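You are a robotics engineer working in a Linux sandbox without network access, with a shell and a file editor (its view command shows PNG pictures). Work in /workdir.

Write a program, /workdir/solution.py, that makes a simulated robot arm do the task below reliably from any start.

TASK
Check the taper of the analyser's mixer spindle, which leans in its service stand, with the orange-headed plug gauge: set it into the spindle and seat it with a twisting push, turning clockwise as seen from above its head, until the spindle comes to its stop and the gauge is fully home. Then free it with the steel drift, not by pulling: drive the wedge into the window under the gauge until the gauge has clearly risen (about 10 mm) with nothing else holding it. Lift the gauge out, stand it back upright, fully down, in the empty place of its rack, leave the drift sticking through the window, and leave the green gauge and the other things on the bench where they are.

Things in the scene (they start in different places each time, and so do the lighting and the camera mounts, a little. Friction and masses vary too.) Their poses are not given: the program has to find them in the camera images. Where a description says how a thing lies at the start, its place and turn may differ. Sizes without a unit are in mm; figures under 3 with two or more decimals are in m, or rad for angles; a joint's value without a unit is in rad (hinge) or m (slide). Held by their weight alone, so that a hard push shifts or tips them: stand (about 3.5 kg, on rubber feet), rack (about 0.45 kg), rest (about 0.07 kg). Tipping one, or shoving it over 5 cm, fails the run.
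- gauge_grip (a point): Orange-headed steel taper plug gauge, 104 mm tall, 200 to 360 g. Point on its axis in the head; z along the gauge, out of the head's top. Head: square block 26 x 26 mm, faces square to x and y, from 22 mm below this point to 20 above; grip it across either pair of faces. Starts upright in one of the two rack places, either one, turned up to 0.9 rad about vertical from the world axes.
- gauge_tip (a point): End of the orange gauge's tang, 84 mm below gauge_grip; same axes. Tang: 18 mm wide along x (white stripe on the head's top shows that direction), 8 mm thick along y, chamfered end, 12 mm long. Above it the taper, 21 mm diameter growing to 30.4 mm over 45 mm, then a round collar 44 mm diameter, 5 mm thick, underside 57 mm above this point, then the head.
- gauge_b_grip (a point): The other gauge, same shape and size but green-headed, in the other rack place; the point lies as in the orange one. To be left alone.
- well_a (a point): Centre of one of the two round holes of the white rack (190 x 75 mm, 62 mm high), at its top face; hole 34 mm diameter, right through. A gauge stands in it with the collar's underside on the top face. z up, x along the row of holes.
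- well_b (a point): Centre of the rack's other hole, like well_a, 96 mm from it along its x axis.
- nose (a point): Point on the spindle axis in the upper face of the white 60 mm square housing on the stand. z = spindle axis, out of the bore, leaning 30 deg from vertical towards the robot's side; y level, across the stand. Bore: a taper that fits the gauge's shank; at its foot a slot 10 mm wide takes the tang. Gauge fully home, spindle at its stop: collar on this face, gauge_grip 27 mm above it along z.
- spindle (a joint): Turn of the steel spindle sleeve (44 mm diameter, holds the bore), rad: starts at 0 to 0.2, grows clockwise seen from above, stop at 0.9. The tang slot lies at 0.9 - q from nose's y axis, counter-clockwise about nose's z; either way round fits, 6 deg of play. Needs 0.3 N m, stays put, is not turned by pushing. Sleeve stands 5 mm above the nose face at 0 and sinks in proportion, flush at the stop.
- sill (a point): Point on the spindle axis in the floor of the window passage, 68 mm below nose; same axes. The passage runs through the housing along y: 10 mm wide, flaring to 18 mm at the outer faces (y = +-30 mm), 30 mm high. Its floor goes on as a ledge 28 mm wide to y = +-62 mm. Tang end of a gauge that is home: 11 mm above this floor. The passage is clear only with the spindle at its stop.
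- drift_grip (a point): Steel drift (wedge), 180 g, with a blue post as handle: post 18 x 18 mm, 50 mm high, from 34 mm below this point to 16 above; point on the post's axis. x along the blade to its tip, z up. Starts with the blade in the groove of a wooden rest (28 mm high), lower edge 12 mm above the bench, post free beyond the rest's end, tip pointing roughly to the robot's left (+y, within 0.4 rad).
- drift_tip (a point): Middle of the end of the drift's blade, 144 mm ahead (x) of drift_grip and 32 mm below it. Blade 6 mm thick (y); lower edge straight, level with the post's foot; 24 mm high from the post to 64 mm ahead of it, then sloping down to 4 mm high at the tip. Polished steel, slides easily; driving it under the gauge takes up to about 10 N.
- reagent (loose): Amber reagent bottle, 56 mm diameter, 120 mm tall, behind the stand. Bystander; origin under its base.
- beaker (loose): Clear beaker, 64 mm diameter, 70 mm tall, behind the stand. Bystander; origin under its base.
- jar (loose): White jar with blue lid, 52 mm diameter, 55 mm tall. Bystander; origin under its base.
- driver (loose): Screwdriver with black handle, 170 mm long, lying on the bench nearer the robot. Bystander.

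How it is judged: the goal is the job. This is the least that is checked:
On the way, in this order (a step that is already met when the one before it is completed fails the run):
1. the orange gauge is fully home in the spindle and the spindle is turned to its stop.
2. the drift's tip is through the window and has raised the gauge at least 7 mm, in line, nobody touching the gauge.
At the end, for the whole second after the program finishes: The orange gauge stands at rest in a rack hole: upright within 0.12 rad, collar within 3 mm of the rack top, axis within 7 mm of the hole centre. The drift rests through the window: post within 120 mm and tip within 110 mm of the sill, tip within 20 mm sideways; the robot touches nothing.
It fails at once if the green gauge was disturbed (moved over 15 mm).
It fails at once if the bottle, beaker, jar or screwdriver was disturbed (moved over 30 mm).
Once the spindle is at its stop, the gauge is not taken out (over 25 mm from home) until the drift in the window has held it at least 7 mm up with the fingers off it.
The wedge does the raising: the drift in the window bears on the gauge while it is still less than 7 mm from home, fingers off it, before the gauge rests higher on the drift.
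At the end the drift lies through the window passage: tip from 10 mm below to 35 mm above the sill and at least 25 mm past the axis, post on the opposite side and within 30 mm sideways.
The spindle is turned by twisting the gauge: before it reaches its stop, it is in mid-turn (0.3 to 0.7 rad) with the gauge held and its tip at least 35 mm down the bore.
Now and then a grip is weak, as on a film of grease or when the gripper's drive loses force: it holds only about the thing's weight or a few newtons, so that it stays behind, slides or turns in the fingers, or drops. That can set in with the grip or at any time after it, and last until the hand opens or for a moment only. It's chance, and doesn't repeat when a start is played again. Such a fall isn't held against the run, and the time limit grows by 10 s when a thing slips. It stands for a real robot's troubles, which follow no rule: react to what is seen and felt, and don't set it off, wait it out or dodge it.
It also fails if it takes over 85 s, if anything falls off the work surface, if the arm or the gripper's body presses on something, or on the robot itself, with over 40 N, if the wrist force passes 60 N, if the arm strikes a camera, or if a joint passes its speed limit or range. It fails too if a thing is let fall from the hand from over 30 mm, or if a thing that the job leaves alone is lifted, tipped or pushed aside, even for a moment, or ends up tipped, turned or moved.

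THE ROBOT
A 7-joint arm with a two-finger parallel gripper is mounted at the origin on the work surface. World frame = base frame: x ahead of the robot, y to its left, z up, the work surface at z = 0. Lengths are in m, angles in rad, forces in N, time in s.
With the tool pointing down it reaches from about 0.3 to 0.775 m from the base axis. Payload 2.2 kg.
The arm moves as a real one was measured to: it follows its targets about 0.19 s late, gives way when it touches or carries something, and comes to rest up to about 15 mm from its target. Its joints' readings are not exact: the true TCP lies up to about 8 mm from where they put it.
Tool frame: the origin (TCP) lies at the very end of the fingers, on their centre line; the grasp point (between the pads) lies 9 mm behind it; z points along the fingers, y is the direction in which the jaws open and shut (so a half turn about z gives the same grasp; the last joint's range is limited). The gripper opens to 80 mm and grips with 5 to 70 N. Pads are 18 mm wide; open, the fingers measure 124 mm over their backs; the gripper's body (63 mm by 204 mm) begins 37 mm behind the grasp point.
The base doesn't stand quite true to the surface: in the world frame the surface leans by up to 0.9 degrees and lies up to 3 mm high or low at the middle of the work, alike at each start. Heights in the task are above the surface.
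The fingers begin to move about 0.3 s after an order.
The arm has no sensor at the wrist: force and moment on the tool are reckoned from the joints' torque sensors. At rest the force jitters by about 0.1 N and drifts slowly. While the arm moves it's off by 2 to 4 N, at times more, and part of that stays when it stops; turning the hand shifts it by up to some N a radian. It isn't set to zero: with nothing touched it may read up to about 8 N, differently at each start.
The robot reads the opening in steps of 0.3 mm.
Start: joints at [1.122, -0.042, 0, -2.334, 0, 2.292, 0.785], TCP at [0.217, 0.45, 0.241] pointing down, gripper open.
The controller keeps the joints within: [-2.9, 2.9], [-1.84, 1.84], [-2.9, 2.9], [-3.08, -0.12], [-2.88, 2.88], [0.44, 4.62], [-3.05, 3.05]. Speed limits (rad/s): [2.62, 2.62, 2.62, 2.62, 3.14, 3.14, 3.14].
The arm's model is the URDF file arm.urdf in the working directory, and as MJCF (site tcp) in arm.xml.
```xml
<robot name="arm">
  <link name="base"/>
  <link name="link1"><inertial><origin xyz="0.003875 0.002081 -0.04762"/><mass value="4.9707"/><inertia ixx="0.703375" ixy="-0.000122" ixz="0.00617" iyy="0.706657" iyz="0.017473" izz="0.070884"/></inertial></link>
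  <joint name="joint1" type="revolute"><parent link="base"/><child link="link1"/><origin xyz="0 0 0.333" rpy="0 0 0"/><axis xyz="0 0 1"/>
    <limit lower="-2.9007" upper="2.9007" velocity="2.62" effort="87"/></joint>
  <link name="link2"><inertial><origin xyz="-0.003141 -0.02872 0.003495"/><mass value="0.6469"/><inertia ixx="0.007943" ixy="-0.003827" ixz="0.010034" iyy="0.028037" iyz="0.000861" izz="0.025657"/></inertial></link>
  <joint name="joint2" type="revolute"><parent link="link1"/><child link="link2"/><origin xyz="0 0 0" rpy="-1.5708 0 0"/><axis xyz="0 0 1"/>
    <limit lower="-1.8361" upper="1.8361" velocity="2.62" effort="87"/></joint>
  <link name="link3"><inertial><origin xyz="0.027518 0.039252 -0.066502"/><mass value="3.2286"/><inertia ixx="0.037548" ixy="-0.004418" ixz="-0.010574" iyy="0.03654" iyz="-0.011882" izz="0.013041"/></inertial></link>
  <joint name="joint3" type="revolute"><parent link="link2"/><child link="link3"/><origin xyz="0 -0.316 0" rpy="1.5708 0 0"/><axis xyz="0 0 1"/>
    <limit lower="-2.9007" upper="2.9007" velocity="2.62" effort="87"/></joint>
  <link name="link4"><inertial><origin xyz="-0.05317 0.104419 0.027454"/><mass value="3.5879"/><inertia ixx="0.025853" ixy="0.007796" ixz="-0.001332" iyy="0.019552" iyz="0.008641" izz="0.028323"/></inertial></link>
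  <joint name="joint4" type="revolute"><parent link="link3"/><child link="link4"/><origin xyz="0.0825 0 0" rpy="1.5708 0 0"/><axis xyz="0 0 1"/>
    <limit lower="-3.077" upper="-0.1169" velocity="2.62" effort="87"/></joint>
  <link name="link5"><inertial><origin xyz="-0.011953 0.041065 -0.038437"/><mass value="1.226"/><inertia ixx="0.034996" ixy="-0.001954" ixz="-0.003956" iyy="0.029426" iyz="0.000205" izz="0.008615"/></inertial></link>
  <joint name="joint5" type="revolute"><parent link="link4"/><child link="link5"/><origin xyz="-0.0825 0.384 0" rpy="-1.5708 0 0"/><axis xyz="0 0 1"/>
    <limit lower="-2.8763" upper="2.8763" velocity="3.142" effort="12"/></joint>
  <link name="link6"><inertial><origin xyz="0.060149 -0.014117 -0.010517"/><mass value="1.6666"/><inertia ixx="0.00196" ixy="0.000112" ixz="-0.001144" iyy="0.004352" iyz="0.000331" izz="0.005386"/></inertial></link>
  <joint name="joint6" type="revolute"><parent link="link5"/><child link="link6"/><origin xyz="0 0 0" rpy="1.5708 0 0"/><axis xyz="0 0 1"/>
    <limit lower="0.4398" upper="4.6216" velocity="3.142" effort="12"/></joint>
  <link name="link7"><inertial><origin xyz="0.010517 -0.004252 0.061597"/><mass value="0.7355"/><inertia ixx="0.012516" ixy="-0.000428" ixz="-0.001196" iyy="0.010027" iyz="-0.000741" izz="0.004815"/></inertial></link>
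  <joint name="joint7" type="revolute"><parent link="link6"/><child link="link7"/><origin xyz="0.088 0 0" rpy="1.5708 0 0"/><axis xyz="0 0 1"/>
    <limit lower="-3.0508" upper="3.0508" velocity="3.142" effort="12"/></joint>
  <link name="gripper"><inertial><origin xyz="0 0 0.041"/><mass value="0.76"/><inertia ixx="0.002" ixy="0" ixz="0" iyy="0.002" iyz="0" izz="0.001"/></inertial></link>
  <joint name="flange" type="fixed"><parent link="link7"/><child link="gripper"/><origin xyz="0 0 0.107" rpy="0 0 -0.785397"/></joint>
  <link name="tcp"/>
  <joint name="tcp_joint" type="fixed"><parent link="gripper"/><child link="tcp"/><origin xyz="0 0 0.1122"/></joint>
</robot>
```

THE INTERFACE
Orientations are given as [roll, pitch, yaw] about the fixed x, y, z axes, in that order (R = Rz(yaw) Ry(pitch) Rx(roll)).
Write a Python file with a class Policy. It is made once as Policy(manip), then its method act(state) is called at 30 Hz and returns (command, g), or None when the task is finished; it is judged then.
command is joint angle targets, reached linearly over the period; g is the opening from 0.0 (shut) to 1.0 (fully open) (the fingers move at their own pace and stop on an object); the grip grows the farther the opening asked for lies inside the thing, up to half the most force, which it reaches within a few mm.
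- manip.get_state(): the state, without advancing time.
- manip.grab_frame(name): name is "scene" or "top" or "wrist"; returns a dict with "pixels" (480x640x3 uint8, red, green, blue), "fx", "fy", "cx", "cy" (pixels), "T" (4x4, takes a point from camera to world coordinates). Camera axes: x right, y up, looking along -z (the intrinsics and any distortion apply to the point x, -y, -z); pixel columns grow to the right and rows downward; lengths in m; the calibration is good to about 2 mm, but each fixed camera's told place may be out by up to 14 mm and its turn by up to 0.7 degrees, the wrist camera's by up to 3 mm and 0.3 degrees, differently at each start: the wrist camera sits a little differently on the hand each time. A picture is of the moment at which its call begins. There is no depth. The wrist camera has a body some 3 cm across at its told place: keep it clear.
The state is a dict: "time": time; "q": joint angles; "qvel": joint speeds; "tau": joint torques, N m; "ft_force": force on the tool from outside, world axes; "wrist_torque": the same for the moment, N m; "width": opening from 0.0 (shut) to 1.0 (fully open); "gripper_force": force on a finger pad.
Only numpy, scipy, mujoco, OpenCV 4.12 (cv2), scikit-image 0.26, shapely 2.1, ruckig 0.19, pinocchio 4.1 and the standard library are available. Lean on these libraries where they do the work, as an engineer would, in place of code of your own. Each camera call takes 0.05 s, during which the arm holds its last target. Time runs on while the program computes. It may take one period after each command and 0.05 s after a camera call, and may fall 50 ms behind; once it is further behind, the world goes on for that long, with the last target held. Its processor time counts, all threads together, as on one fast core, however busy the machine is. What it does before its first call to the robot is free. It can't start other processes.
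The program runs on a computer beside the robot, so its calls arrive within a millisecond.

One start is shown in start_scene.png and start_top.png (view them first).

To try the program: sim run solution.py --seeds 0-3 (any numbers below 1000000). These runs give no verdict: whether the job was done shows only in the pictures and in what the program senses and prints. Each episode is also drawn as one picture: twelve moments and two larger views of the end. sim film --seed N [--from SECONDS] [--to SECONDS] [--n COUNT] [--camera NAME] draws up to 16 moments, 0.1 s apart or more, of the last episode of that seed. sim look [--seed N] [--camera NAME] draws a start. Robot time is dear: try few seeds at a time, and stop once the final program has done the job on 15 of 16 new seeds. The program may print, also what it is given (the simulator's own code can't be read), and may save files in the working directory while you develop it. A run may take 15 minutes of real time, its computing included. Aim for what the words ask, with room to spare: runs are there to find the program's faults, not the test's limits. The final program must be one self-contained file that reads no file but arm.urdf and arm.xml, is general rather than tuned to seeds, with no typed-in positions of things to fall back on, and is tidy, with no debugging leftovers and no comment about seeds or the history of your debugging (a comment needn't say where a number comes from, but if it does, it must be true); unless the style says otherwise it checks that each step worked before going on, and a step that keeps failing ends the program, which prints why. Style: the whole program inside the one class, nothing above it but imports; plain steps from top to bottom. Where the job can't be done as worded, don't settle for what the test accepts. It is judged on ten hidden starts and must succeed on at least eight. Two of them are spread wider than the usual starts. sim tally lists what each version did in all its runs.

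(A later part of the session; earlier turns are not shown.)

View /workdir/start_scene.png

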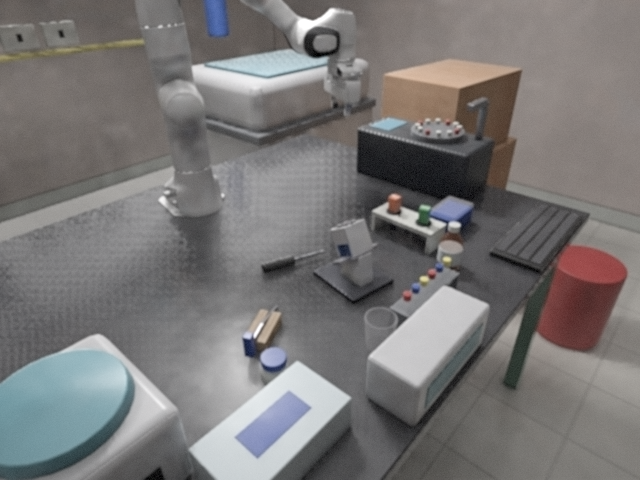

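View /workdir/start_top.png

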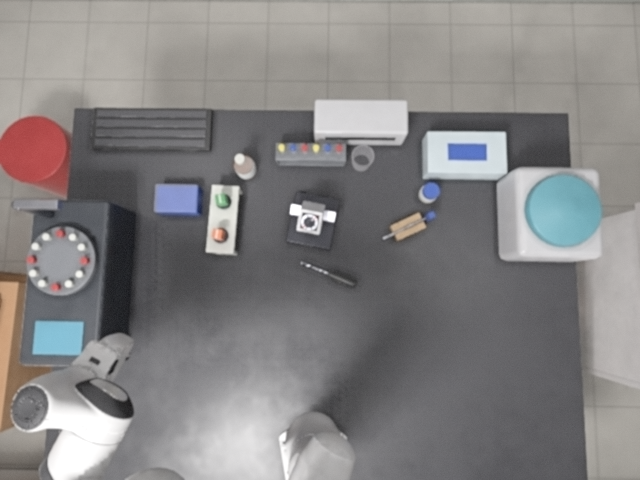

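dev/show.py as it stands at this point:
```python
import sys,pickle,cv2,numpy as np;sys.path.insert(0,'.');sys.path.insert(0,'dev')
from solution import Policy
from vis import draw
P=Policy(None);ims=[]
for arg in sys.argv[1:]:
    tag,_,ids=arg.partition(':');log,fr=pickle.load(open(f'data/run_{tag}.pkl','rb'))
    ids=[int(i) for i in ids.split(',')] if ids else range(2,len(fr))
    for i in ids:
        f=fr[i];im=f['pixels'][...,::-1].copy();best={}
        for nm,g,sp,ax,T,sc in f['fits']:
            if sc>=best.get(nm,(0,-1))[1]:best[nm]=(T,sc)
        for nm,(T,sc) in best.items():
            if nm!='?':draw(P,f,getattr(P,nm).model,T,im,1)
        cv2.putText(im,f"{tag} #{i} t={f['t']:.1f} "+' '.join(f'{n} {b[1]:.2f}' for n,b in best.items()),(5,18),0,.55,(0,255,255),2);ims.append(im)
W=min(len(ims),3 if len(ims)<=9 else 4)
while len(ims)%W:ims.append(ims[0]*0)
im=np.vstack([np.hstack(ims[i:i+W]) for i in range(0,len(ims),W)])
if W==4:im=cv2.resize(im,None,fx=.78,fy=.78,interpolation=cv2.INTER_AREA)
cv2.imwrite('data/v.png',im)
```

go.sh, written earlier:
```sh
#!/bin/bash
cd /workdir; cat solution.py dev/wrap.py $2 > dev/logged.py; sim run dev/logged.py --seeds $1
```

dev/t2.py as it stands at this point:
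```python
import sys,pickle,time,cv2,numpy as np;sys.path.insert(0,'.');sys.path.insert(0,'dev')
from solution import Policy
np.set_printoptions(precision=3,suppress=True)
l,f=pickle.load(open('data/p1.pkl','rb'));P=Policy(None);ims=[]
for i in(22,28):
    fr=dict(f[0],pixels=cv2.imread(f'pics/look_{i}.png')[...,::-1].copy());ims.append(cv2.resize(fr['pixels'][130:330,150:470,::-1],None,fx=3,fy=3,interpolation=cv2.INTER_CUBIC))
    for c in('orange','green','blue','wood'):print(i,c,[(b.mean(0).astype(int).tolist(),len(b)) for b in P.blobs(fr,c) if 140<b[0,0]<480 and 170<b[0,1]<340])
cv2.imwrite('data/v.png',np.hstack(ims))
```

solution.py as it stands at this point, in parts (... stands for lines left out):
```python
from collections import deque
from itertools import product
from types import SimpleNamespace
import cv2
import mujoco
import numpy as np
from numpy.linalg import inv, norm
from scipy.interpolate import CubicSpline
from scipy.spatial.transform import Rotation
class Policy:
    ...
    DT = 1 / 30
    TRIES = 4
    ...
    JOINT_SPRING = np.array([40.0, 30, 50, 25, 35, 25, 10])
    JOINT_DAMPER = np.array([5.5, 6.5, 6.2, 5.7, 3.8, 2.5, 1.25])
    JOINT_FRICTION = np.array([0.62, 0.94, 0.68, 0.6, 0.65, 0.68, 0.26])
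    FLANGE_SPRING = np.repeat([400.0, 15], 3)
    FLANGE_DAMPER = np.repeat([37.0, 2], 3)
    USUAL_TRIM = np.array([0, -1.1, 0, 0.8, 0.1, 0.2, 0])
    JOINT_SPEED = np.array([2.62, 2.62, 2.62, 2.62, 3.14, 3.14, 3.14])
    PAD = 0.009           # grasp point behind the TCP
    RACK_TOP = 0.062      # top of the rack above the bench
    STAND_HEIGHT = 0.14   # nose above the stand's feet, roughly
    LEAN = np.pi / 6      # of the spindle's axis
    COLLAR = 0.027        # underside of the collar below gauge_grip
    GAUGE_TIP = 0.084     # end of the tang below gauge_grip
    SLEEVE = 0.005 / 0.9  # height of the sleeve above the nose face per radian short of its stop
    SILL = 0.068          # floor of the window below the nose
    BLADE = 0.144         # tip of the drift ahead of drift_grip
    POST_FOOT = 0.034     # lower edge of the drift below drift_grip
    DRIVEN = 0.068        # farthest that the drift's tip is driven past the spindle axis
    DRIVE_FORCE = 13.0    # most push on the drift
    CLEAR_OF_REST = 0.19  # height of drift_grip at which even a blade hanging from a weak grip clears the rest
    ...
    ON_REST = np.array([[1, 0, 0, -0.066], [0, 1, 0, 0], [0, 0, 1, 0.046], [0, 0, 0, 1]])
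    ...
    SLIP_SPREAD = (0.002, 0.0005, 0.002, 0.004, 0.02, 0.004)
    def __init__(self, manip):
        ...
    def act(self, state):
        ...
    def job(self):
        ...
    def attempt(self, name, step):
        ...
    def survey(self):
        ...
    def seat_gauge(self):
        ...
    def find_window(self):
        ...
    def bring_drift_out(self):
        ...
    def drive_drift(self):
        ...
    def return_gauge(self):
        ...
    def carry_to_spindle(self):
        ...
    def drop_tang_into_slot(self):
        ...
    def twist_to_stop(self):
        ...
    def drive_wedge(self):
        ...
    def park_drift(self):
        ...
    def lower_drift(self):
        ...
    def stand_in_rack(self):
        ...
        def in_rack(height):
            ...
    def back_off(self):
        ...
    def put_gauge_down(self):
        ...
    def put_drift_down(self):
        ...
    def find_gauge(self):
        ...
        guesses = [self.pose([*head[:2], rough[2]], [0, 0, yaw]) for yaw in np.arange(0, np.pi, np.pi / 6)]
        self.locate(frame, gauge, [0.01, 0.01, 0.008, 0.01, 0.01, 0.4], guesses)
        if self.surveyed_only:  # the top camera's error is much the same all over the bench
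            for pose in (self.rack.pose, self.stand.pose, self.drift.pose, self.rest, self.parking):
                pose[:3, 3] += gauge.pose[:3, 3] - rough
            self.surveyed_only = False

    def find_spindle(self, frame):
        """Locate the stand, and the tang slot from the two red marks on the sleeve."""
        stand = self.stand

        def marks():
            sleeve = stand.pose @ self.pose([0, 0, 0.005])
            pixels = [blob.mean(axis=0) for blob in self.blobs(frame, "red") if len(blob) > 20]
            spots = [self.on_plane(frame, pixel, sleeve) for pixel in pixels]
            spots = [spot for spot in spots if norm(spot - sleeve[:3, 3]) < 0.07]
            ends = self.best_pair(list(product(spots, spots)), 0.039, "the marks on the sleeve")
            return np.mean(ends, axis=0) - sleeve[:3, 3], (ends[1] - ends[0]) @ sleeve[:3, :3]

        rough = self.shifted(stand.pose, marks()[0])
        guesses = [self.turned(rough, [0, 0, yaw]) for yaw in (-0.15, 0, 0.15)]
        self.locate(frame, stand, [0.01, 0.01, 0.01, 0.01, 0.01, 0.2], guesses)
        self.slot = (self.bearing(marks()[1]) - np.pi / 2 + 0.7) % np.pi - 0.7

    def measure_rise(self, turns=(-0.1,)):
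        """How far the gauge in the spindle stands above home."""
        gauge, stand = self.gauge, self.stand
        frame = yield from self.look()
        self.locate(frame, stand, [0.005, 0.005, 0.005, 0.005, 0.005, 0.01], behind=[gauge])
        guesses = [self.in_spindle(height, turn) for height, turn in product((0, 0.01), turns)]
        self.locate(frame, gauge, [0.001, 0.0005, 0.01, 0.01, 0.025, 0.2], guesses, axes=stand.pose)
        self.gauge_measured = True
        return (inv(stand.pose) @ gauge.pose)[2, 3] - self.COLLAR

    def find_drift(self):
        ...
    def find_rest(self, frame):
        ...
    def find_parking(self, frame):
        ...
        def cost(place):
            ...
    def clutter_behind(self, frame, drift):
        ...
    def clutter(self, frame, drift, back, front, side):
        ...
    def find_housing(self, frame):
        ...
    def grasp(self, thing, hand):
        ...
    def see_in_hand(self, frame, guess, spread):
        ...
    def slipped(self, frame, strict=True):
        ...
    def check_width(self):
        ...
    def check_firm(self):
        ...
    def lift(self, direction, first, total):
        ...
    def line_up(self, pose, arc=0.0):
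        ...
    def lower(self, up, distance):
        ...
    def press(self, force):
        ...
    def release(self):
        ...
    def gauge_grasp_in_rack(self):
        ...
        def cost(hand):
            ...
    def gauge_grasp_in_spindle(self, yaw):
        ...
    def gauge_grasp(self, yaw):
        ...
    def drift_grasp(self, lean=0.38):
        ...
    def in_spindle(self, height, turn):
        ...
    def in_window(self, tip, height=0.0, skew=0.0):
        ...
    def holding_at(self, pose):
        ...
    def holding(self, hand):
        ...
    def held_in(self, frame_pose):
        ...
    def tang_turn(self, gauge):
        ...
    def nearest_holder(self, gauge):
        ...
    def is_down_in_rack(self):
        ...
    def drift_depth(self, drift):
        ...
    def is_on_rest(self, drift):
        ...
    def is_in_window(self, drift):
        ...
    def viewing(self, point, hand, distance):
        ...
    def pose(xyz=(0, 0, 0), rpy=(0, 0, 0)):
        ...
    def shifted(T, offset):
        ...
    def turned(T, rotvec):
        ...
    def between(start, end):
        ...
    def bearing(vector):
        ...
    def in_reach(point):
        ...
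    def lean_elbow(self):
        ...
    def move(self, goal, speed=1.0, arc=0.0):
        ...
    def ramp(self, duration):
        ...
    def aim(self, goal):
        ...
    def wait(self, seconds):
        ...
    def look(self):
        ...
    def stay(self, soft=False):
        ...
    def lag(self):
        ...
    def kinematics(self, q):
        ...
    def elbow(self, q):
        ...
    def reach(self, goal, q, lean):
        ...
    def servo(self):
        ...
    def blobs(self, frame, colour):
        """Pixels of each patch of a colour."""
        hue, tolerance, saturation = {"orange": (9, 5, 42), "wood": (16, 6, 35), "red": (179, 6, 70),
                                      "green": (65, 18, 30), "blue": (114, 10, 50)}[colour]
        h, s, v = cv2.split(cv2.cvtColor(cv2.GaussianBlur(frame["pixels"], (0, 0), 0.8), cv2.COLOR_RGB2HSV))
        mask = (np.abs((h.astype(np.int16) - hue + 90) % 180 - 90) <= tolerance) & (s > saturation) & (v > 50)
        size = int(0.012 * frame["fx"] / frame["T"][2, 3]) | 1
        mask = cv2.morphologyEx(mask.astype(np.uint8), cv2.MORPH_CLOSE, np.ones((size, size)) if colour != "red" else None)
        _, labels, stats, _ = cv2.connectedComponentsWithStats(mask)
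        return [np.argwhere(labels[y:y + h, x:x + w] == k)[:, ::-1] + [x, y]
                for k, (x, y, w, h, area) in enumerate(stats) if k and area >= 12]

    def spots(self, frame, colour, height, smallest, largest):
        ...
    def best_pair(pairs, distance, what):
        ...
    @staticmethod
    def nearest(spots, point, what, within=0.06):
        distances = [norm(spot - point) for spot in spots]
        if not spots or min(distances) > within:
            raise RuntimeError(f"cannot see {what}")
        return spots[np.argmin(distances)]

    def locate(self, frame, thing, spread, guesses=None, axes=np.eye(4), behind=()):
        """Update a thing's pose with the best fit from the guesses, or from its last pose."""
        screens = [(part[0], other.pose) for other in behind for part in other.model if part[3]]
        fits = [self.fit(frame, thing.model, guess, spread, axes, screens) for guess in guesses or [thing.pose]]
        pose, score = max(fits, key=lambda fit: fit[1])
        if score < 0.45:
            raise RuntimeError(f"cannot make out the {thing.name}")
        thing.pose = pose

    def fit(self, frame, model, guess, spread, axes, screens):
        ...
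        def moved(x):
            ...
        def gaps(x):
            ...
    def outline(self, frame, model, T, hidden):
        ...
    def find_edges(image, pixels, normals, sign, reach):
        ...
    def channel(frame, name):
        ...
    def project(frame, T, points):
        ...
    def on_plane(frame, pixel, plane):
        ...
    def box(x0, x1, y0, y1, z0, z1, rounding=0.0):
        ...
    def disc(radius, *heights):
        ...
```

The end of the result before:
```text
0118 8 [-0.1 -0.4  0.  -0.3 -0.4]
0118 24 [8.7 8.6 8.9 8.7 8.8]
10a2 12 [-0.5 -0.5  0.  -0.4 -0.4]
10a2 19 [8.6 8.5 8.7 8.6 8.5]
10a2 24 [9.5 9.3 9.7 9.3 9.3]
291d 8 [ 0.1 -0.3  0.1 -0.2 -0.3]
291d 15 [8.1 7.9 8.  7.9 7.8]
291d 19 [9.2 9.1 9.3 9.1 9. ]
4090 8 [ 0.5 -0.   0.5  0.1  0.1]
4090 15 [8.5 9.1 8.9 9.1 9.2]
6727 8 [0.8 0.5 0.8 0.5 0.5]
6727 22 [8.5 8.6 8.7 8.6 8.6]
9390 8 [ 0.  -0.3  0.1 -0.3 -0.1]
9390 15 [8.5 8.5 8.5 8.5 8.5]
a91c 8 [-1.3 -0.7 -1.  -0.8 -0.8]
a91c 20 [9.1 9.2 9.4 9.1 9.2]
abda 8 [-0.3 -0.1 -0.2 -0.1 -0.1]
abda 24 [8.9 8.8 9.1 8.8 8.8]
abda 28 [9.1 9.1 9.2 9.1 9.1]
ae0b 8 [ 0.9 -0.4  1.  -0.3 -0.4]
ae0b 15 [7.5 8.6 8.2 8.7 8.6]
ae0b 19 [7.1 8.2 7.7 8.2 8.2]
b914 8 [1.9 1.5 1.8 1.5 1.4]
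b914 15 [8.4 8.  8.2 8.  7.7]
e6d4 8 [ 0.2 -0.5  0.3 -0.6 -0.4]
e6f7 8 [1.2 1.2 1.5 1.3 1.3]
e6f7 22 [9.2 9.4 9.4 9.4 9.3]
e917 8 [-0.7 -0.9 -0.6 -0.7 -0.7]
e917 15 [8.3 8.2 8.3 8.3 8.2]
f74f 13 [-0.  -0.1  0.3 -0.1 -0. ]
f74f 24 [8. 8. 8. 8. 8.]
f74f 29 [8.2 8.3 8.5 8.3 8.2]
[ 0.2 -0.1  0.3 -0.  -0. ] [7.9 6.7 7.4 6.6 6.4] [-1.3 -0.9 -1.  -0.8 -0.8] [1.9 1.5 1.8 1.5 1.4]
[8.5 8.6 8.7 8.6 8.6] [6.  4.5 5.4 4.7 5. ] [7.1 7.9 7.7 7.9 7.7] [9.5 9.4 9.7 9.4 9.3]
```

```bash
cd /workdir && python3 - <<'EOF'
s=open('solution.py').read()
def rep(a,b,n=1):
    global s
    assert s.count(a)==n,(a,s.count(a))
    s=s.replace(a,b)
rep(', behind=()):',', behind=(), model=None):')
rep('self.fit(frame, thing.model,','self.fit(frame, model or thing.model,')
rep('''        self.locate(frame, stand, [0.005, 0.005, 0.005, 0.005, 0.005, 0.01], behind=[gauge])
''','''        nose_face = stand.model[:2]
        self.locate(frame, stand, [0.005, 0.005, 0.005, 0.002, 0.002, 0.01], behind=[gauge], model=nose_face)
''')
open('solution.py','w').write(s)
EOF
sim run solution.py --seeds 500-507
```

```text
seed 500: ran (43.86 s, 0.23 s of it while the program computed)
  peaks (forces smoothed over 0.04 s; joint_speed as a share of its limit): {'wrist_N': 14.13, 'joint_speed': 0.62}
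  printed:
    The drift holds the gauge 8.8 mm up.
    Done: gauge seated, freed with the drift and back in its rack.
seed 501: ran (57.39 s, 0.07 s of it while the program computed)
  peaks (forces smoothed over 0.04 s; joint_speed as a share of its limit): {'wrist_N': 14.36, 'joint_speed': 0.62}
  printed:
    The drift holds the gauge 8.0 mm up.
    Done: gauge seated, freed with the drift and back in its rack.
seed 502: ran (45.34 s, 0.07 s of it while the program computed)
  peaks (forces smoothed over 0.04 s; joint_speed as a share of its limit): {'wrist_N': 15.42, 'joint_speed': 0.62}
  printed:
    The drift holds the gauge 8.0 mm up.
    Done: gauge seated, freed with the drift and back in its rack.
seed 503: ran (44.68 s, 0.17 s of it while the program computed)
  peaks (forces smoothed over 0.04 s; joint_speed as a share of its limit): {'wrist_N': 15.36, 'joint_speed': 0.62}
  printed:
    The drift holds the gauge 8.0 mm up.
    Done: gauge seated, freed with the drift and back in its rack.
seed 504: ran (46.0 s, 0.2 s of it while the program computed)
  peaks (forces smoothed over 0.04 s; joint_speed as a share of its limit): {'wrist_N': 11.45, 'joint_speed': 0.62}
  printed:
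    Trying to seat the gauge: cannot see the marks on the sleeve.
    Trying to seat the gauge: cannot see the marks on the sleeve.
    Trying to seat the gauge: the gauge slipped in the fingers.
    Trying to seat the gauge: cannot see the marks on the sleeve.
    Stopped: could not seat the gauge in 4 tries
seed 505: ran (46.04 s, 0.11 s of it while the program computed)
  peaks (forces smoothed over 0.04 s; joint_speed as a share of its limit): {'wrist_N': 15.11, 'joint_speed': 0.62}
  printed:
    The drift holds the gauge 8.4 mm up.
    Done: gauge seated, freed with the drift and back in its rack.
seed 506: ran (63.36 s, 0.44 s of it while the program computed)
  peaks (forces smoothed over 0.04 s; joint_speed as a share of its limit): {'wrist_N': 15.09, 'joint_speed': 0.62}
  printed:
    Trying to drive the drift: the grip on the drift is weak.
    The drift holds the gauge 8.8 mm up.
    Done: gauge seated, freed with the drift and back in its rack.
seed 507: ran (44.63 s, 0.07 s of it while the program computed)
  peaks (forces smoothed over 0.04 s; joint_speed as a share of its limit): {'wrist_N': 16.06, 'joint_speed': 0.62}
  printed:
    The drift holds the gauge 8.9 mm up.
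    Done: gauge seated, freed with the drift and back in its rack.
seed 500 drawn, picture: /workdir/pics/film_71_500.png
seed 501 drawn, picture: /workdir/pics/film_71_501.png
seed 502 drawn, picture: /workdir/pics/film_71_502.png
seed 503 drawn, picture: /workdir/pics/film_71_503.png
seed 504 drawn, picture: /workdir/pics/film_71_504.png
seed 505 drawn, picture: /workdir/pics/film_71_505.png
seed 506 drawn, picture: /workdir/pics/film_71_506.png
seed 507 drawn, picture: /workdir/pics/film_71_507.png
8 run
```

```bash
cd /workdir && cat > dev/x.py <<'EOF'
class Policy(Policy):
    TRIES=1
    def drop_tang_into_slot(s):
        raise RuntimeError('enough')
        yield
EOF
dev/go.sh 504 dev/x.py 2>&1 | cut -c1-150; T=$(ls -t data/run_*.pkl | head -1 | cut -c10-13); python3 dev/show.py $T:1,3,6; python3 - <<EOF
import pickle,numpy as np
log,fr=pickle.load(open('data/run_$T.pkl','rb'));print(log[0]['stand'].round(3),log[-1]['stand'].round(3))
EOF
```

View /workdir/data/v.png

```text
seed 504: ran (9.72 s)
  peaks (forces smoothed over 0.04 s; joint_speed as a share of its limit): {'wrist_N': 3.45, 'joint_speed': 0.62}
  printed:
    2.7 #2 gauge [473.5 177.5  88.2] [-0.4 -0.4  2.4] sc 0.96
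    3.6 #3 gauge [473.3 177.9  88.5] [-0.4 -0.4  1.5] sc 0.89
    6.0 #5   hand gauge px 0.7 sc 0.83 f 35
    8.4 #6   hand gauge px 3.0 sc 0.81 f 35
    Trying to seat the gauge: cannot see the marks on the sleeve.
    Stopped: could not seat the gauge in 1 tries
    saved 10f9 weak []
seed 504 drawn, picture: /workdir/pics/film_72_504.png
1 run
[[ 0.856 -0.149 -0.494  0.569]
 [ 0.129  0.989 -0.075  0.039]
 [ 0.5    0.     0.866  0.14 ]
 [ 0.     0.     0.     1.   ]] [[ 0.856 -0.149 -0.494  0.568]
 [ 0.129  0.989 -0.075  0.031]
 [ 0.5    0.     0.866  0.139]
 [ 0.     0.     0.     1.   ]]
```

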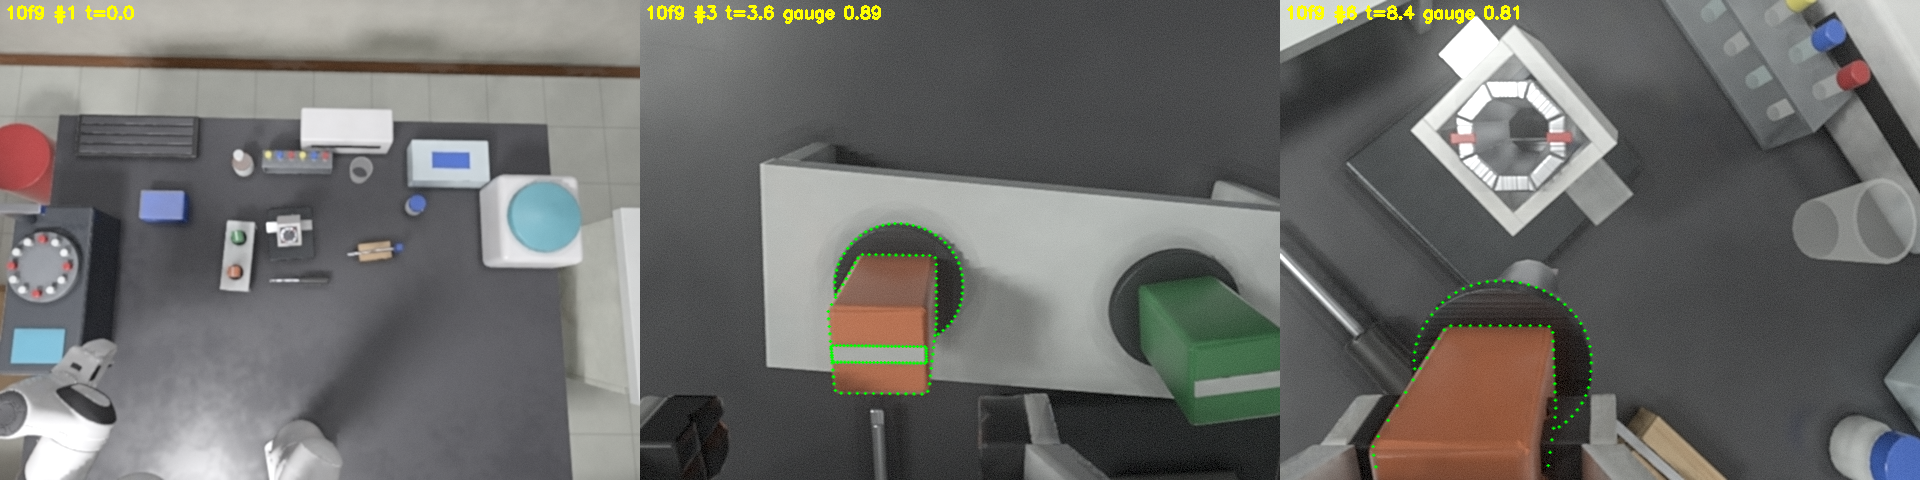

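```bash
cd /workdir && cat > dev/mk.py <<'EOF'
import sys,pickle,glob,numpy as np,cv2
sys.path.insert(0,'.')
from solution import Policy
from numpy.linalg import inv,norm
from itertools import product
np.set_printoptions(suppress=True,precision=1,linewidth=150)
for fn in sorted(glob.glob('data/run_*.pkl')):
    P=Policy(None);log,fr=pickle.load(open(fn,'rb'));P.mount=inv(log[0]['hand'])@fr[0]['T']
    c=[f for f in fr if any(x[0]=='stand' and x[2][5]==.2 for x in f['fits'])] or [fr[6]];f=c[0]
    S0=[x for x in log if x['time']<f['t']-.2][-1]['stand'];P.stand.pose=S0.copy()
    F=[x for x in f['fits'] if x[0]=='stand'];ref=max(F,key=lambda x:x[5])[4] if F else S0
    hsv=cv2.cvtColor(cv2.GaussianBlur(f['pixels'],(0,0),.8),cv2.COLOR_RGB2HSV)
    sl=ref@P.pose([0,0,.005]);o=[]
    for b in P.blobs(f,'red'):
        p=P.on_plane(f,b.mean(0),sl)
        if len(b)>20 and norm(p-sl[:3,3])<.07:o.append(f'{len(b)}{np.median(hsv[b[:,1],b[:,0]],0).astype(int)}')
    try:
        P.find_spindle(f);d=P.between(ref,P.stand.pose);r=f'{d[0]*1e3} {np.degrees(d[1])} slot {P.slot:.2f}'
    except RuntimeError as e:r=str(e)
    print(fn[9:13],'survey err',(S0-ref)[:3,3]*1e3,r,*o)
    if fn[9:13]=='10f9':print(hsv[138,183],hsv[138,279])
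EOF
python3 dev/mk.py; sed 's/"red": (179, 6, 70)/"red": (179, 6, 40)/' solution.py > /tmp/solution.py; sed "s#sys.path.insert(0,'.')#sys.path.insert(0,'/tmp')#" dev/mk.py > /tmp/mk.py; python3 /tmp/mk.py
```

```text
0118 survey err [-3.8  4.3 -7.3] [0. 0. 0.] [0. 0. 0.] slot 0.75 242[  0 110 150] 196[  0  95 166]
047f survey err [ 6.5  2.6 -5.9] [ 0.  0. -0.] [-0. -0. -0.] slot 0.71 288[  0 118 200] 264[  0 114 206]
10a2 survey err [ 5.2  8.5 -5.4] [0. 0. 0.] [0. 0. 0.] slot 0.89 269[  1 110 203] 278[  1 122 174]
10f9 survey err [0. 0. 0.] cannot see the marks on the sleeve 180[  1  90 187]
[  1  67 209] [  0  95 194]
291d survey err [ 7.   7.3 -6.6] [0. 0. 0.] [0. 0. 0.] slot 0.76 207[  0  93 177] 234[  0  95 185]
4090 survey err [ 4.   7.7 -4.8] [0. 0. 0.] [0. 0. 0.] slot 0.73 296[  1 116 200] 262[  1 114 207]
4d9c survey err [ 7.  -0.4 -5. ] [0. 0. 0.] [0. 0. 0.] slot 0.78 272[  0 114 192] 279[  0 112 197]
6727 survey err [ 9.5  6.3 -5.4] [0. 0. 0.] [0. 0. 0.] slot 0.89 161[179  84 184] 282[  0 116 190]
9390 survey err [ 2.5  3.7 -2.7] [0. 0. 0.] [0. 0. 0.] slot 0.71 165[  2  86 208] 191[  1 102 188]
a91c survey err [ 5.3  7.  -5. ] [0. 0. 0.] [0. 0. 0.] slot 0.82 310[  0 121 207] 334[  0 119 208]
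abda survey err [ 7.8  8.  -4.8] [0. 0. 0.] [0. 0. 0.] slot 0.77 259[  0 116 206] 292[  0 119 201]
ae0b survey err [ 4.7 10.4 -5.5] [0. 0. 0.] [0. 0. 0.] slot 0.73 294[  1 122 187] 272[  1 119 196]
b914 survey err [ 4.9  0.6 -5. ] [0. 0. 0.] [0. 0. 0.] slot 0.87 265[  0 110 159] 265[  0 113 151]
e6d4 survey err [ 1.5  1.9 -6.3] [0. 0. 0.] [0. 0. 0.] slot 0.85 261[  1  93 174] 287[  1 124 161]
e6f7 survey err [-3.4  7.5 -9. ] [0. 0. 0.] [0. 0. 0.] slot 0.75 278[  0 116 212] 302[  0 114 207]
e917 survey err [ 2.6  4.3 -5.5] [0. 0. 0.] [0. 0. 0.] slot 0.82 210[  1 103 178] 198[  1  92 198]
f74f survey err [ 6.  -1.  -4.3] [0. 0. 0.] [0. 0. 0.] slot 0.82 250[  0 105 204] 282[  0 118 182]
0118 survey err [-3.8  4.3 -7.3] [-0.  0.  0.] [ 0. -0. -0.] slot 0.75 335[  1  97 149] 302[177  82 165]
047f survey err [ 6.5  2.6 -5.9] [ 0.  0. -0.] [-0.  0. -0.] slot 0.71 382[  0 102 192] 368[  0  97 197]
10a2 survey err [ 5.2  8.5 -5.4] [-0. -0.  0.] [ 0.  0. -0.] slot 0.89 358[  1 100 200] 361[  1 110 170] 29[ 5 52 57] 23[ 5 47 61]
10f9 survey err [0. 0. 0.] [-3.9  2.   1.8] [-1.2 -0.1 -3.7] slot 0.86 279[  1  80 185] 247[  1  60 202]
[  1  67 209] [  0  95 194]
291d survey err [ 7.   7.3 -6.6] [ 0.  0. -0.] [ 0.  0. -0.] slot 0.76 296[  0  84 176] 332[  1  87 183]
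4090 survey err [ 4.   7.7 -4.8] [-0.  0.  0.] [-0. -0. -0.] slot 0.73 367[  1 106 194] 350[  1 100 199]
4d9c survey err [ 7.  -0.4 -5. ] [ 0. -0. -0.] [-0.  0.  0.] slot 0.78 368[  0 101 185] 360[  0 103 191]
6727 survey err [ 9.5  6.3 -5.4] [-0.  0. -0.] [-0. -0.  0.] slot 0.89 293[178  73 179] 365[176 105 182] 1153[ 5 49 61]
9390 survey err [ 2.5  3.7 -2.7] [-0. -0.  0.] [ 0. -0.  0.] slot 0.71 268[  2  79 205] 280[  1  90 186]
a91c survey err [ 5.3  7.  -5. ] [ 0. -0. -0.] [-0.  0.  0.] slot 0.82 399[  1 108 191] 405[  0 111 195] 65[ 5 47 73] 21[ 5 50 76]
abda survey err [ 7.8  8.  -4.8] [ 0. -0. -0.] [-0.  0.  0.] slot 0.77 341[  0 105 200] 373[  0 108 193]
ae0b survey err [ 4.7 10.4 -5.5] [ 0. -0. -0.] [0. 0. 0.] slot 0.73 381[  1 111 180] 370[  1 106 188]
b914 survey err [ 4.9  0.6 -5. ] [ 0. -0. -0.] [ 0.  0. -0.] slot 0.87 343[  0  98 156] 347[  0 102 149]
e6d4 survey err [ 1.5  1.9 -6.3] [ 0. -0.  0.] [ 0.  0. -0.] slot 0.85 344[  1  89 172] 371[  1 110 159]
e6f7 survey err [-3.4  7.5 -9. ] [-0.  0.  0.] [-0.  0. -0.] slot 0.75 375[  1 104 204] 406[  1 101 194]
e917 survey err [ 2.6  4.3 -5.5] [-0.  0.  0.] [-0. -0.  0.] slot 0.82 295[  1  91 176] 299[  1  81 194]
f74f survey err [ 6.  -1.  -4.3] [0. 0. 0.] [ 0.  0. -0.] slot 0.82 343[  0  94 198] 372[  0 104 176]
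```

```bash
cd /workdir && python3 - <<'EOF'
s=open('solution.py').read()
def rep(a,b,n=1):
    global s
    assert s.count(a)==n,(a,s.count(a))
    s=s.replace(a,b)
rep('"red": (179, 6, 70)','"red": (178, 5, 35)')
a=s.index('    def find_spindle'); b=s.index('    def measure_rise')
s=s[:a]+'''    def find_spindle(self, frame):
        """Locate the stand, and the tang slot from the red marks on the sleeve unless glare hides both."""
        stand, spread = self.stand, [0.01, 0.01, 0.01, 0.01, 0.01, 0.2]
        guesses = [stand.pose @ self.pose([x, y, 0]) for x, y in product((-0.015, -0.005, 0.005, 0.015), repeat=2)]
        self.locate(frame, stand, spread, guesses)
        self.locate(frame, stand, spread, [self.turned(stand.pose, [0, 0, yaw]) for yaw in (-0.1, 0, 0.1)])
        sleeve = stand.pose @ self.pose([0, 0, 0.005])
        marks = [(self.on_plane(frame, blob.mean(axis=0), sleeve) - sleeve[:3, 3]) @ sleeve[:3, :3]
                 for blob in self.blobs(frame, "red") if len(blob) > 60]
        turns = [self.bearing(mark) % np.pi - np.pi / 2 for mark in marks if abs(norm(mark) - 0.0195) < 0.003]
        if turns:
            self.slot = np.median(turns)

'''+s[b:]
open('solution.py','w').write(s)
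s=open('dev/mk.py').read()
s=s.replace("    print(fn[9:13],","""    bad=0;rs=np.random.RandomState(0);good=P.stand.pose.copy();import time;t=time.time()
    for k in range(12):
        P.stand.pose=P.turned(P.shifted(good,rs.uniform(-1,1,3)*[.02,.02,.01]),[0,0,rs.uniform(-.25,.25)])
        try:P.find_spindle(f);d=P.between(good,P.stand.pose);bad+=norm(d[0])>.002 or norm(d[1])>.03
        except RuntimeError:bad+=1
    print(fn[9:13],'bad',bad,round((time.time()-t)/12,2),""")
open('dev/mk.py','w').write(s)
EOF
OMP_NUM_THREADS=1 python3 dev/mk.py | cut -c1-170
```

```text
0118 bad 0 0.31 survey err [-3.8  4.3 -7.3] [-0.   0.1  0. ] [-0.2 -0.   0.1] slot 0.75 344[  1  96 150] 313[176  81 165]
047f bad 0 0.3 survey err [ 6.5  2.6 -5.9] [ 0.1  0.  -0.3] [-0.5 -0.  -0.1] slot 0.71 389[  0 101 192] 387[  0  95 195]
10a2 bad 0 0.31 survey err [ 5.2  8.5 -5.4] [-0.   0.1  0. ] [-0.2 -0.   0.1] slot 0.88 372[  1  99 200] 371[  1 108 170]
10f9 bad 0 0.31 survey err [0. 0. 0.] [-3.9  2.   1.9] [-1.4 -0.  -3.6] slot 0.86 292[  1  79 185] 262[  1  59 201]
[  1  67 209] [  0  95 194]
291d bad 0 0.3 survey err [ 7.   7.3 -6.6] [-0.   0.1  0.1] [-0.2 -0.   0.1] slot 0.76 311[  0  82 175] 355[  1  84 182]
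4090 bad 0 0.31 survey err [ 4.   7.7 -4.8] [ 0.1  0.  -0.4] [-0.5 -0.1 -0.1] slot 0.73 363[  1 106 194] 360[  1  99 196]
4d9c bad 0 0.32 survey err [ 7.  -0.4 -5. ] [-0.  0.  0.] [-0.2 -0.1  0. ] slot 0.78 388[  0  97 179] 376[  0 101 189]
6727 bad 0 0.26 survey err [ 9.5  6.3 -5.4] [ 0.1  0.  -0.2] [-0.4 -0.  -0.1] slot 0.89 312[178  72 178] 379[175 103 182] 49[ 3 40 63] 37[ 3 38 68] 23[ 3 39 65] 57[ 5 49 
9390 bad 0 0.2 survey err [ 2.5  3.7 -2.7] [-0.   0.1  0. ] [-0.2 -0.   0.1] slot 0.71 252[  2  79 206] 298[  1  88 186]
a91c bad 0 0.3 survey err [ 5.3  7.  -5. ] [-0.   0.   0.1] [-0.2 -0.1  0.1] slot 0.82 403[  1 107 191] 428[  0 107 192]
abda bad 0 0.25 survey err [ 7.8  8.  -4.8] [-0.  0. -0.] [-0.2 -0.1  0.1] slot 0.77 348[  0 103 199] 383[  0 106 193]
ae0b bad 0 0.24 survey err [ 4.7 10.4 -5.5] [ 0.   0.1 -0.2] [-0.4 -0.2  0.1] slot 0.72 390[  1 109 181] 384[  1 101 185]
b914 bad 0 0.24 survey err [ 4.9  0.6 -5. ] [ 0.1  0.  -0.3] [-0.5 -0.1 -0.1] slot 0.87 362[  0  96 156] 362[  0 101 149]
e6d4 bad 0 0.28 survey err [ 1.5  1.9 -6.3] [ 0.   0.1 -0. ] [-0.2 -0.   0. ] slot 0.85 358[  1  88 171] 379[  1 109 159]
e6f7 bad 0 0.32 survey err [-3.4  7.5 -9. ] [-0.  0.  0.] [-0.2 -0.1  0.1] slot 0.74 422[  1  99 193] 387[  1 100 201]
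e917 bad 0 0.28 survey err [ 2.6  4.3 -5.5] [-0.   0.1  0.1] [-0.2 -0.1  0.1] slot 0.82 320[  1  89 176] 316[  1  79 194]
f74f bad 0 0.25 survey err [ 6.  -1.  -4.3] [-0.   0.   0.1] [-0.2 -0.1  0.1] slot 0.82 355[  0  91 197] 392[  0 100 174]
```

```bash
cd /workdir && mkdir -p data/tops && for s in $(seq 600 699); do p=$(sim look --seed $s --camera top | sed 's/picture: //'); mv $p data/tops/$s.png; done; cat > dev/sv.py <<'EOF'
import pickle,cv2,numpy as np,sys,glob;sys.path.insert(0,'.')
from solution import Policy
from numpy.linalg import inv,norm
np.set_printoptions(precision=3,suppress=True,linewidth=170)
l,f=pickle.load(open('data/p1.pkl','rb'))
class M:
    def grab_frame(s,n): return dict(f[0],pixels=im[...,::-1].copy()) if n=='top' else f[2]
out=[];ims=[];H=[]
def hsvat(fr,p):
    h=cv2.cvtColor(cv2.GaussianBlur(fr['pixels'],(0,0),.8),cv2.COLOR_RGB2HSV);u,v=Policy.project(fr,np.eye(4),np.array([p]))[0].astype(int)
    w=h[v-4:v+5,u-4:u+5].reshape(-1,3);return np.median(w[np.argsort(w[:,1])[-40:]],0)
for fn in sorted(glob.glob('data/tops/*.png')):
    im=cv2.imread(fn);P=Policy(M());P.hand=np.eye(4);i=int(fn[-7:-4])
    try:P.survey()
    except RuntimeError as e:print(i,e);continue
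    fr=M().grab_frame('top');D=P.drift.pose
    out.append([i,*D[:2,3],P.bearing(D[:,0]),P.cramped,*P.gauge.pose[:2,3],*P.stand.pose[:2,3],P.bearing(P.stand.pose[:,0]),norm((P.gauge.pose-P.stand.pose)[:2,3])])
    H.append([*hsvat(fr,[*P.gauge.pose[:2,3],.1]),*hsvat(fr,(P.rack.pose@[.096,0,.04,1])[:3]),*hsvat(fr,(P.rest@[0,.018,.028,1])[:3])])
    for T in(P.gauge.pose,P.stand.pose,D,P.parking):cv2.circle(im,tuple(P.project(fr,T,np.zeros((1,3)))[0].astype(int).tolist()),5,(0,255,255),1)
    ims.append(cv2.resize(im[150:350,150:510],None,fx=.55,fy=.55,interpolation=cv2.INTER_AREA))
out=np.array(out);print(len(out),out.mean(0),out.min(0),out.max(0),sep='\n');print(np.min(H,0),np.max(H,0));np.save('data/tops.npy',out)
while len(ims)%10:ims.append(ims[0]*0)
cv2.imwrite('data/v.png',np.vstack([np.hstack(ims[i:i+10]) for i in range(0,len(ims),10)]))
W=[]
for fn in sorted(glob.glob('data/run_*.pkl')):
    log,fr=pickle.load(open(fn,'rb'));g=max(fr[2]['fits'],key=lambda x:x[5])[4];r=[*hsvat(fr[2],(g@[0,.008,.02,1])[:3])]
    d=[x for x in fr if any(y[0]=='drift' for y in x['fits'])]
    if d:T=max(d[0]['fits'],key=lambda x:x[5])[4];W.append(r+[*hsvat(d[0],(T@[0,0,.016,1])[:3]),*hsvat(d[0],(T@[.066,.018,-.018,1])[:3])])
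print(np.min(W,0),np.max(W,0))
EOF
python3 dev/sv.py
```

View /workdir/data/v.png

```text
657 cannot see the two gauges
99
[649.424   0.518  -0.337   1.557   0.354   0.51    0.253   0.598   0.028   0.008   0.254]
[600.      0.342  -0.503   0.641   0.      0.338   0.138   0.558  -0.024  -0.15    0.138]
[699.      0.672  -0.195   2.411   1.      0.702   0.417   0.649   0.076   0.3     0.429]
[  7.   71.  155.5  59.   36.  106.5  13.   58.  123. ] [ 11.  113.5 223.   69.   79.5 178.   18.   81.  231. ]
[  9.  89. 183. 111.  98. 143.  14.  64. 160.] [ 12. 138. 222. 113. 146. 239.  20.  89. 222.]
```

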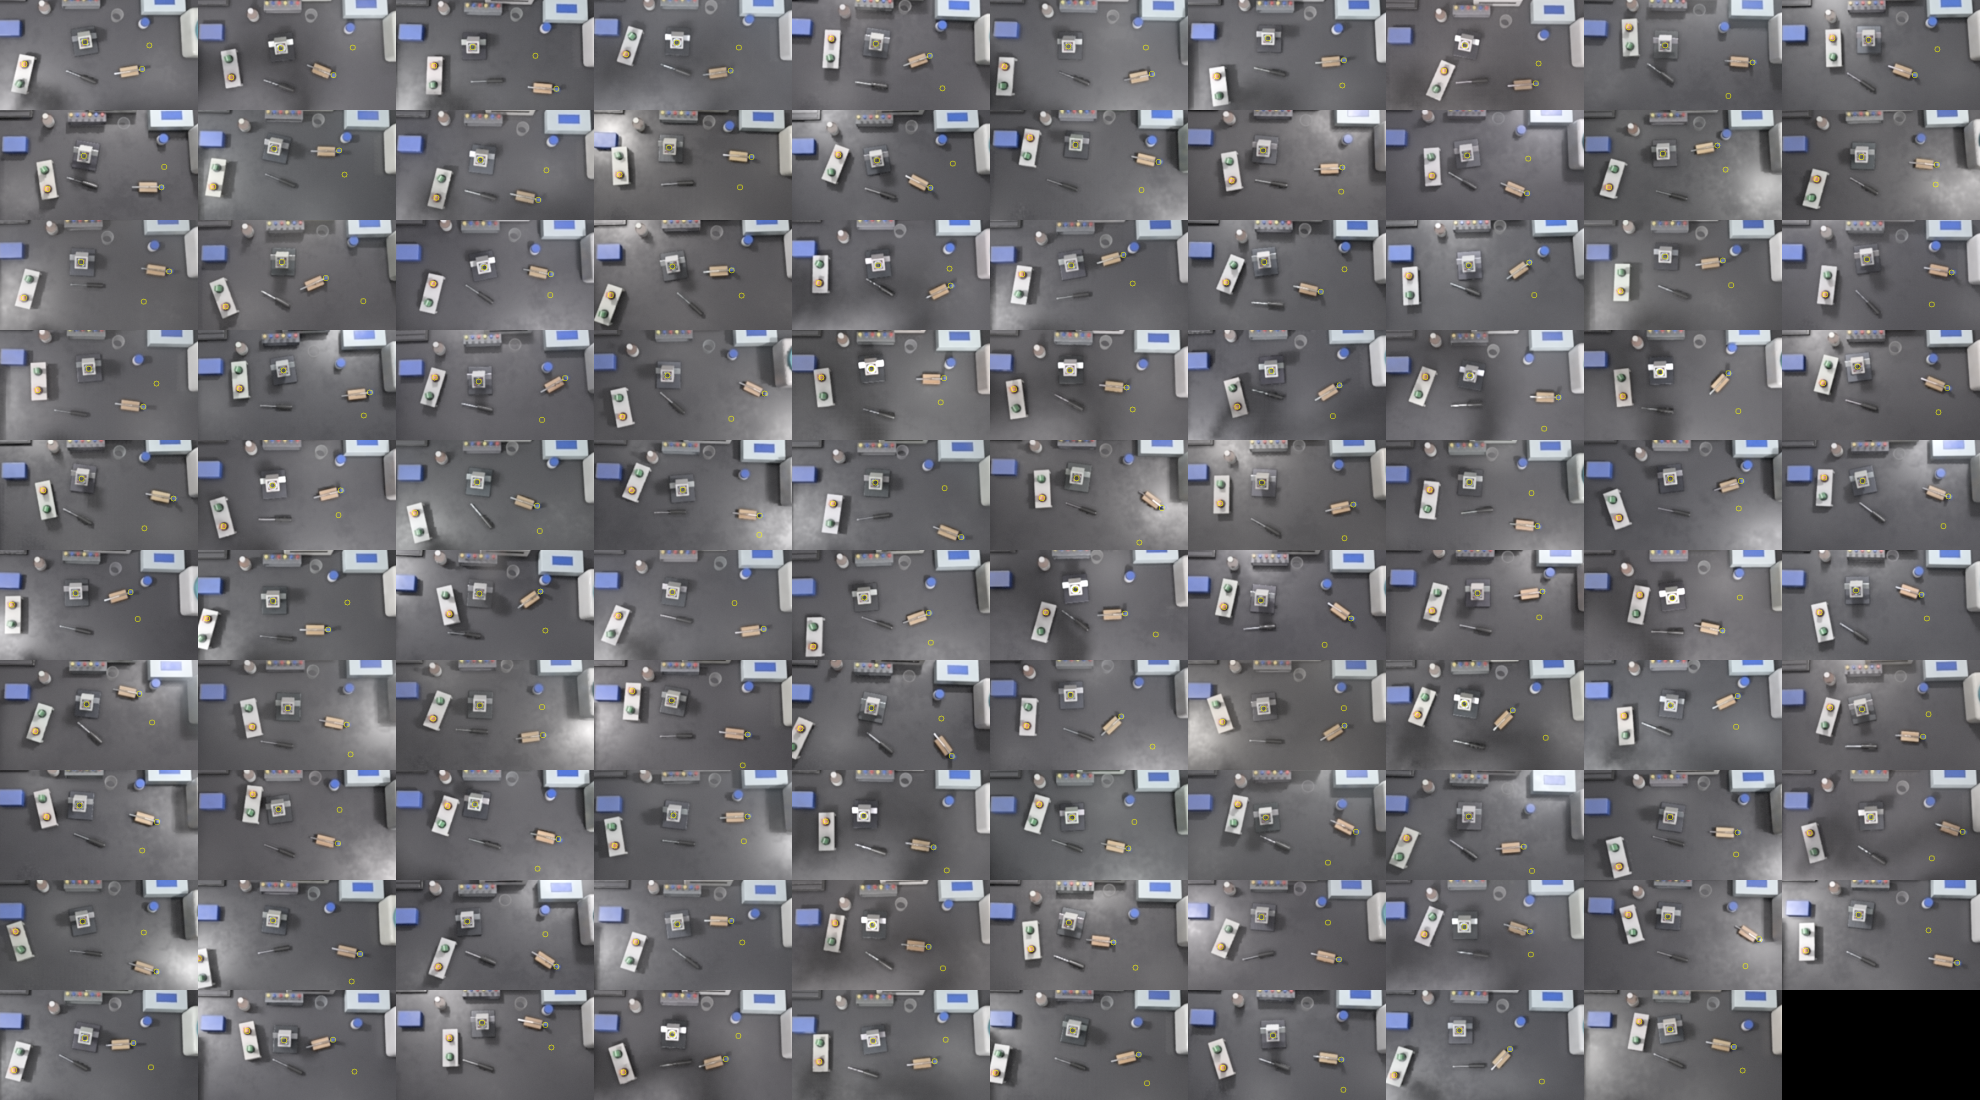

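```bash
cd /workdir && python3 - <<'EOF'
import pickle,cv2,numpy as np
from solution import Policy
np.set_printoptions(precision=3,suppress=True,linewidth=170)
l,f=pickle.load(open('data/p1.pkl','rb'));P=Policy(None)
im=cv2.imread('data/tops/657.png');fr=dict(f[0],pixels=im[...,::-1].copy())
for c in('orange','green'):print(c,[(len(b),b.mean(0).round()) for b in P.blobs(fr,c)],P.spots(fr,c,.1,.005,.09))
cv2.imwrite('data/v.png',cv2.resize(im[130:350,100:320],None,fx=4,fy=4,interpolation=cv2.INTER_CUBIC))
o=np.load('data/tops.npy')
for k,sg in((2,1),(1,-1),(3,1),(5,-1),(5,1),(6,-1),(10,1)):print(k,sg);print(o[np.argsort(sg*o[:,k])[:3]])
EOF
```

View /workdir/data/v.png

```text
orange [(12417, array([178.,  84.])), (18, array([ 44., 135.])), (14, array([ 26., 138.])), (27, array([ 65., 144.])), (19, array([  5., 168.])), (15, array([ 12., 192.])), (121, array([ 50., 207.])), (127, array([232., 247.])), (676, array([381., 269.])), (4456, array([ 15., 362.]))] [array([0.552, 0.203, 0.1  ]), array([ 0.498, -0.206,  0.1  ])]
green [] []
2 1
[[680.      0.524  -0.503   1.236   1.      0.501   0.289   0.578  -0.01    0.15    0.31 ]
 [689.      0.538  -0.473   1.036   1.      0.647   0.215   0.63    0.015  -0.15    0.201]
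 [690.      0.415  -0.466   1.408   0.      0.463   0.308   0.64    0.05   -0.15    0.313]]
1 -1
[[661.      0.672  -0.284   1.37    1.      0.461   0.25    0.595   0.001  -0.15    0.283]
 [693.      0.669  -0.338   1.357   1.      0.58    0.166   0.649   0.004   0.      0.176]
 [625.      0.666  -0.25    1.87    1.      0.545   0.271   0.589   0.027   0.15    0.248]]
3 1
[[665.      0.347  -0.385   0.641   0.      0.474   0.383   0.575   0.035  -0.15    0.363]
 [645.      0.494  -0.453   0.897   1.      0.53    0.172   0.625   0.001  -0.15    0.195]
 [656.      0.49   -0.407   0.949   1.      0.534   0.252   0.563   0.067  -0.15    0.188]]
5 -1
[[672.      0.46   -0.282   1.342   0.      0.702   0.164   0.616   0.03    0.15    0.159]
 [608.      0.521  -0.436   1.506   1.      0.685   0.214   0.589   0.027   0.      0.21 ]
 [615.      0.578  -0.439   1.342   1.      0.682   0.237   0.641   0.007  -0.15    0.234]]
5 1
[[654.      0.515  -0.267   1.933   0.      0.338   0.314   0.574   0.069   0.15    0.34 ]
 [679.      0.52   -0.357   1.54    0.      0.338   0.247   0.578   0.003  -0.15    0.342]
 [612.      0.376  -0.292   1.342   0.      0.381   0.223   0.565   0.011  -0.15    0.28 ]]
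6 -1
[[682.      0.461  -0.399   1.369   1.      0.423   0.417   0.61    0.057  -0.15    0.405]
 [696.      0.509  -0.331   1.83    0.      0.402   0.393   0.613   0.02   -0.15    0.429]
 [665.      0.347  -0.385   0.641   0.      0.474   0.383   0.575   0.035  -0.15    0.363]]
10 1
[[673.      0.484  -0.402   1.342   0.      0.643   0.177   0.643   0.039  -0.15    0.138]
 [672.      0.46   -0.282   1.342   0.      0.702   0.164   0.616   0.03    0.15    0.159]
 [607.      0.411  -0.334   1.683   0.      0.465   0.138   0.588   0.038  -0.15    0.159]]
```

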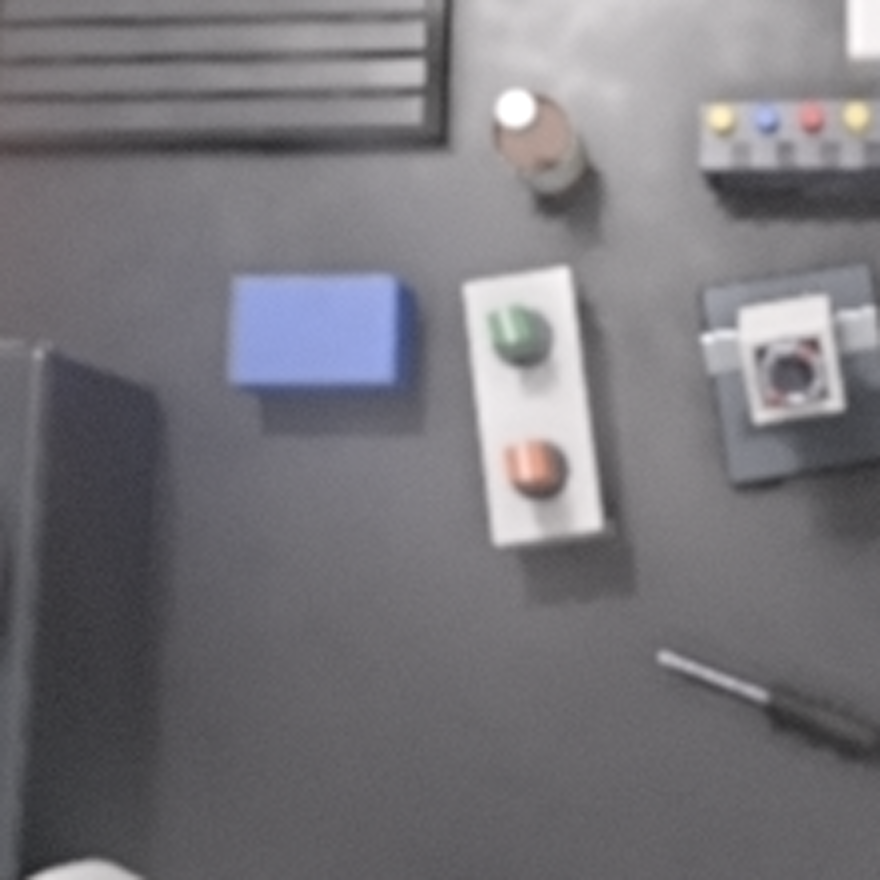

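```bash
cd /workdir && python3 - <<'EOF'
import pickle,cv2,numpy as np,glob
np.set_printoptions(linewidth=170)
im=cv2.imread('data/tops/657.png');h=cv2.cvtColor(cv2.GaussianBlur(im,(0,0),.8),cv2.COLOR_BGR2HSV)
print(h[207:220,222:236,0]);print(h[207:220,222:236,1]); print(im[213,228],im[230,230])
EOF
```

```text
[[ 60  60  65  64  64  66  65  65  68  67  70  70  90   0]
 [ 65  60  63  63  65  65  66  64  66  67  70  70  75 120]
 [ 60  65  65  65  65  66  64  66  67  68  68  75  83 105]
 [ 63  65  64  64  64  66  65  66  66  67  71  72  78  90]
 [ 63  64  64  66  64  64  65  66  66  67  68  72  80  90]
 [ 63  64  65  64  64  65  65  66  66  68  68  71  77  90]
 [ 63  64  64  64  64  66  65  67  66  68  68  71  77  90]
 [ 64  63  66  66  66  66  64  66  67  68  69  72  75  90]
 [ 60  66  65  64  66  64  65  66  67  68  68  71  80  90]
 [ 60  64  63  65  65  68  65  68  68  69  71  75  80 100]
 [ 60  66  65  68  68  67  67  68  69  69  70  83  90  90]
 [ 30  60  68  68  66  70  70  70  72  78  80  90 105 120]
 [165  30  60  70  70  70  80  80  75  90  90  90 135 135]]
[[ 5  6  7  8 10 13 15 17 17 13  8  4  1  1]
 [ 8  9 11 11 13 16 21 22 23 20 14  9  3  1]
 [10 15 16 16 15 19 22 27 27 24 19 14  7  3]
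 [13 18 19 18 18 20 24 28 30 27 24 18  9  3]
 [14 20 21 21 19 19 23 28 29 28 25 18 11  5]
 [14 19 24 22 19 20 23 26 29 30 25 20 13  7]
 [11 19 23 22 20 19 21 25 28 29 26 20 13  6]
 [10 16 22 23 21 20 20 23 27 25 23 19 12  6]
 [ 7 14 19 22 21 20 19 22 23 22 21 16 12  4]
 [ 5 10 15 21 20 20 19 20 21 20 16 13  6  6]
 [ 2  7 10 14 15 17 17 16 15 15 13  9  4  2]
 [ 1  3  6  7 10 12 13 13 11 12  7  5  5  2]
 [ 2  1  1  5  5  6  7  7  5  5  3  2  5  4]]
[196 210 193] [226 225 228]
```

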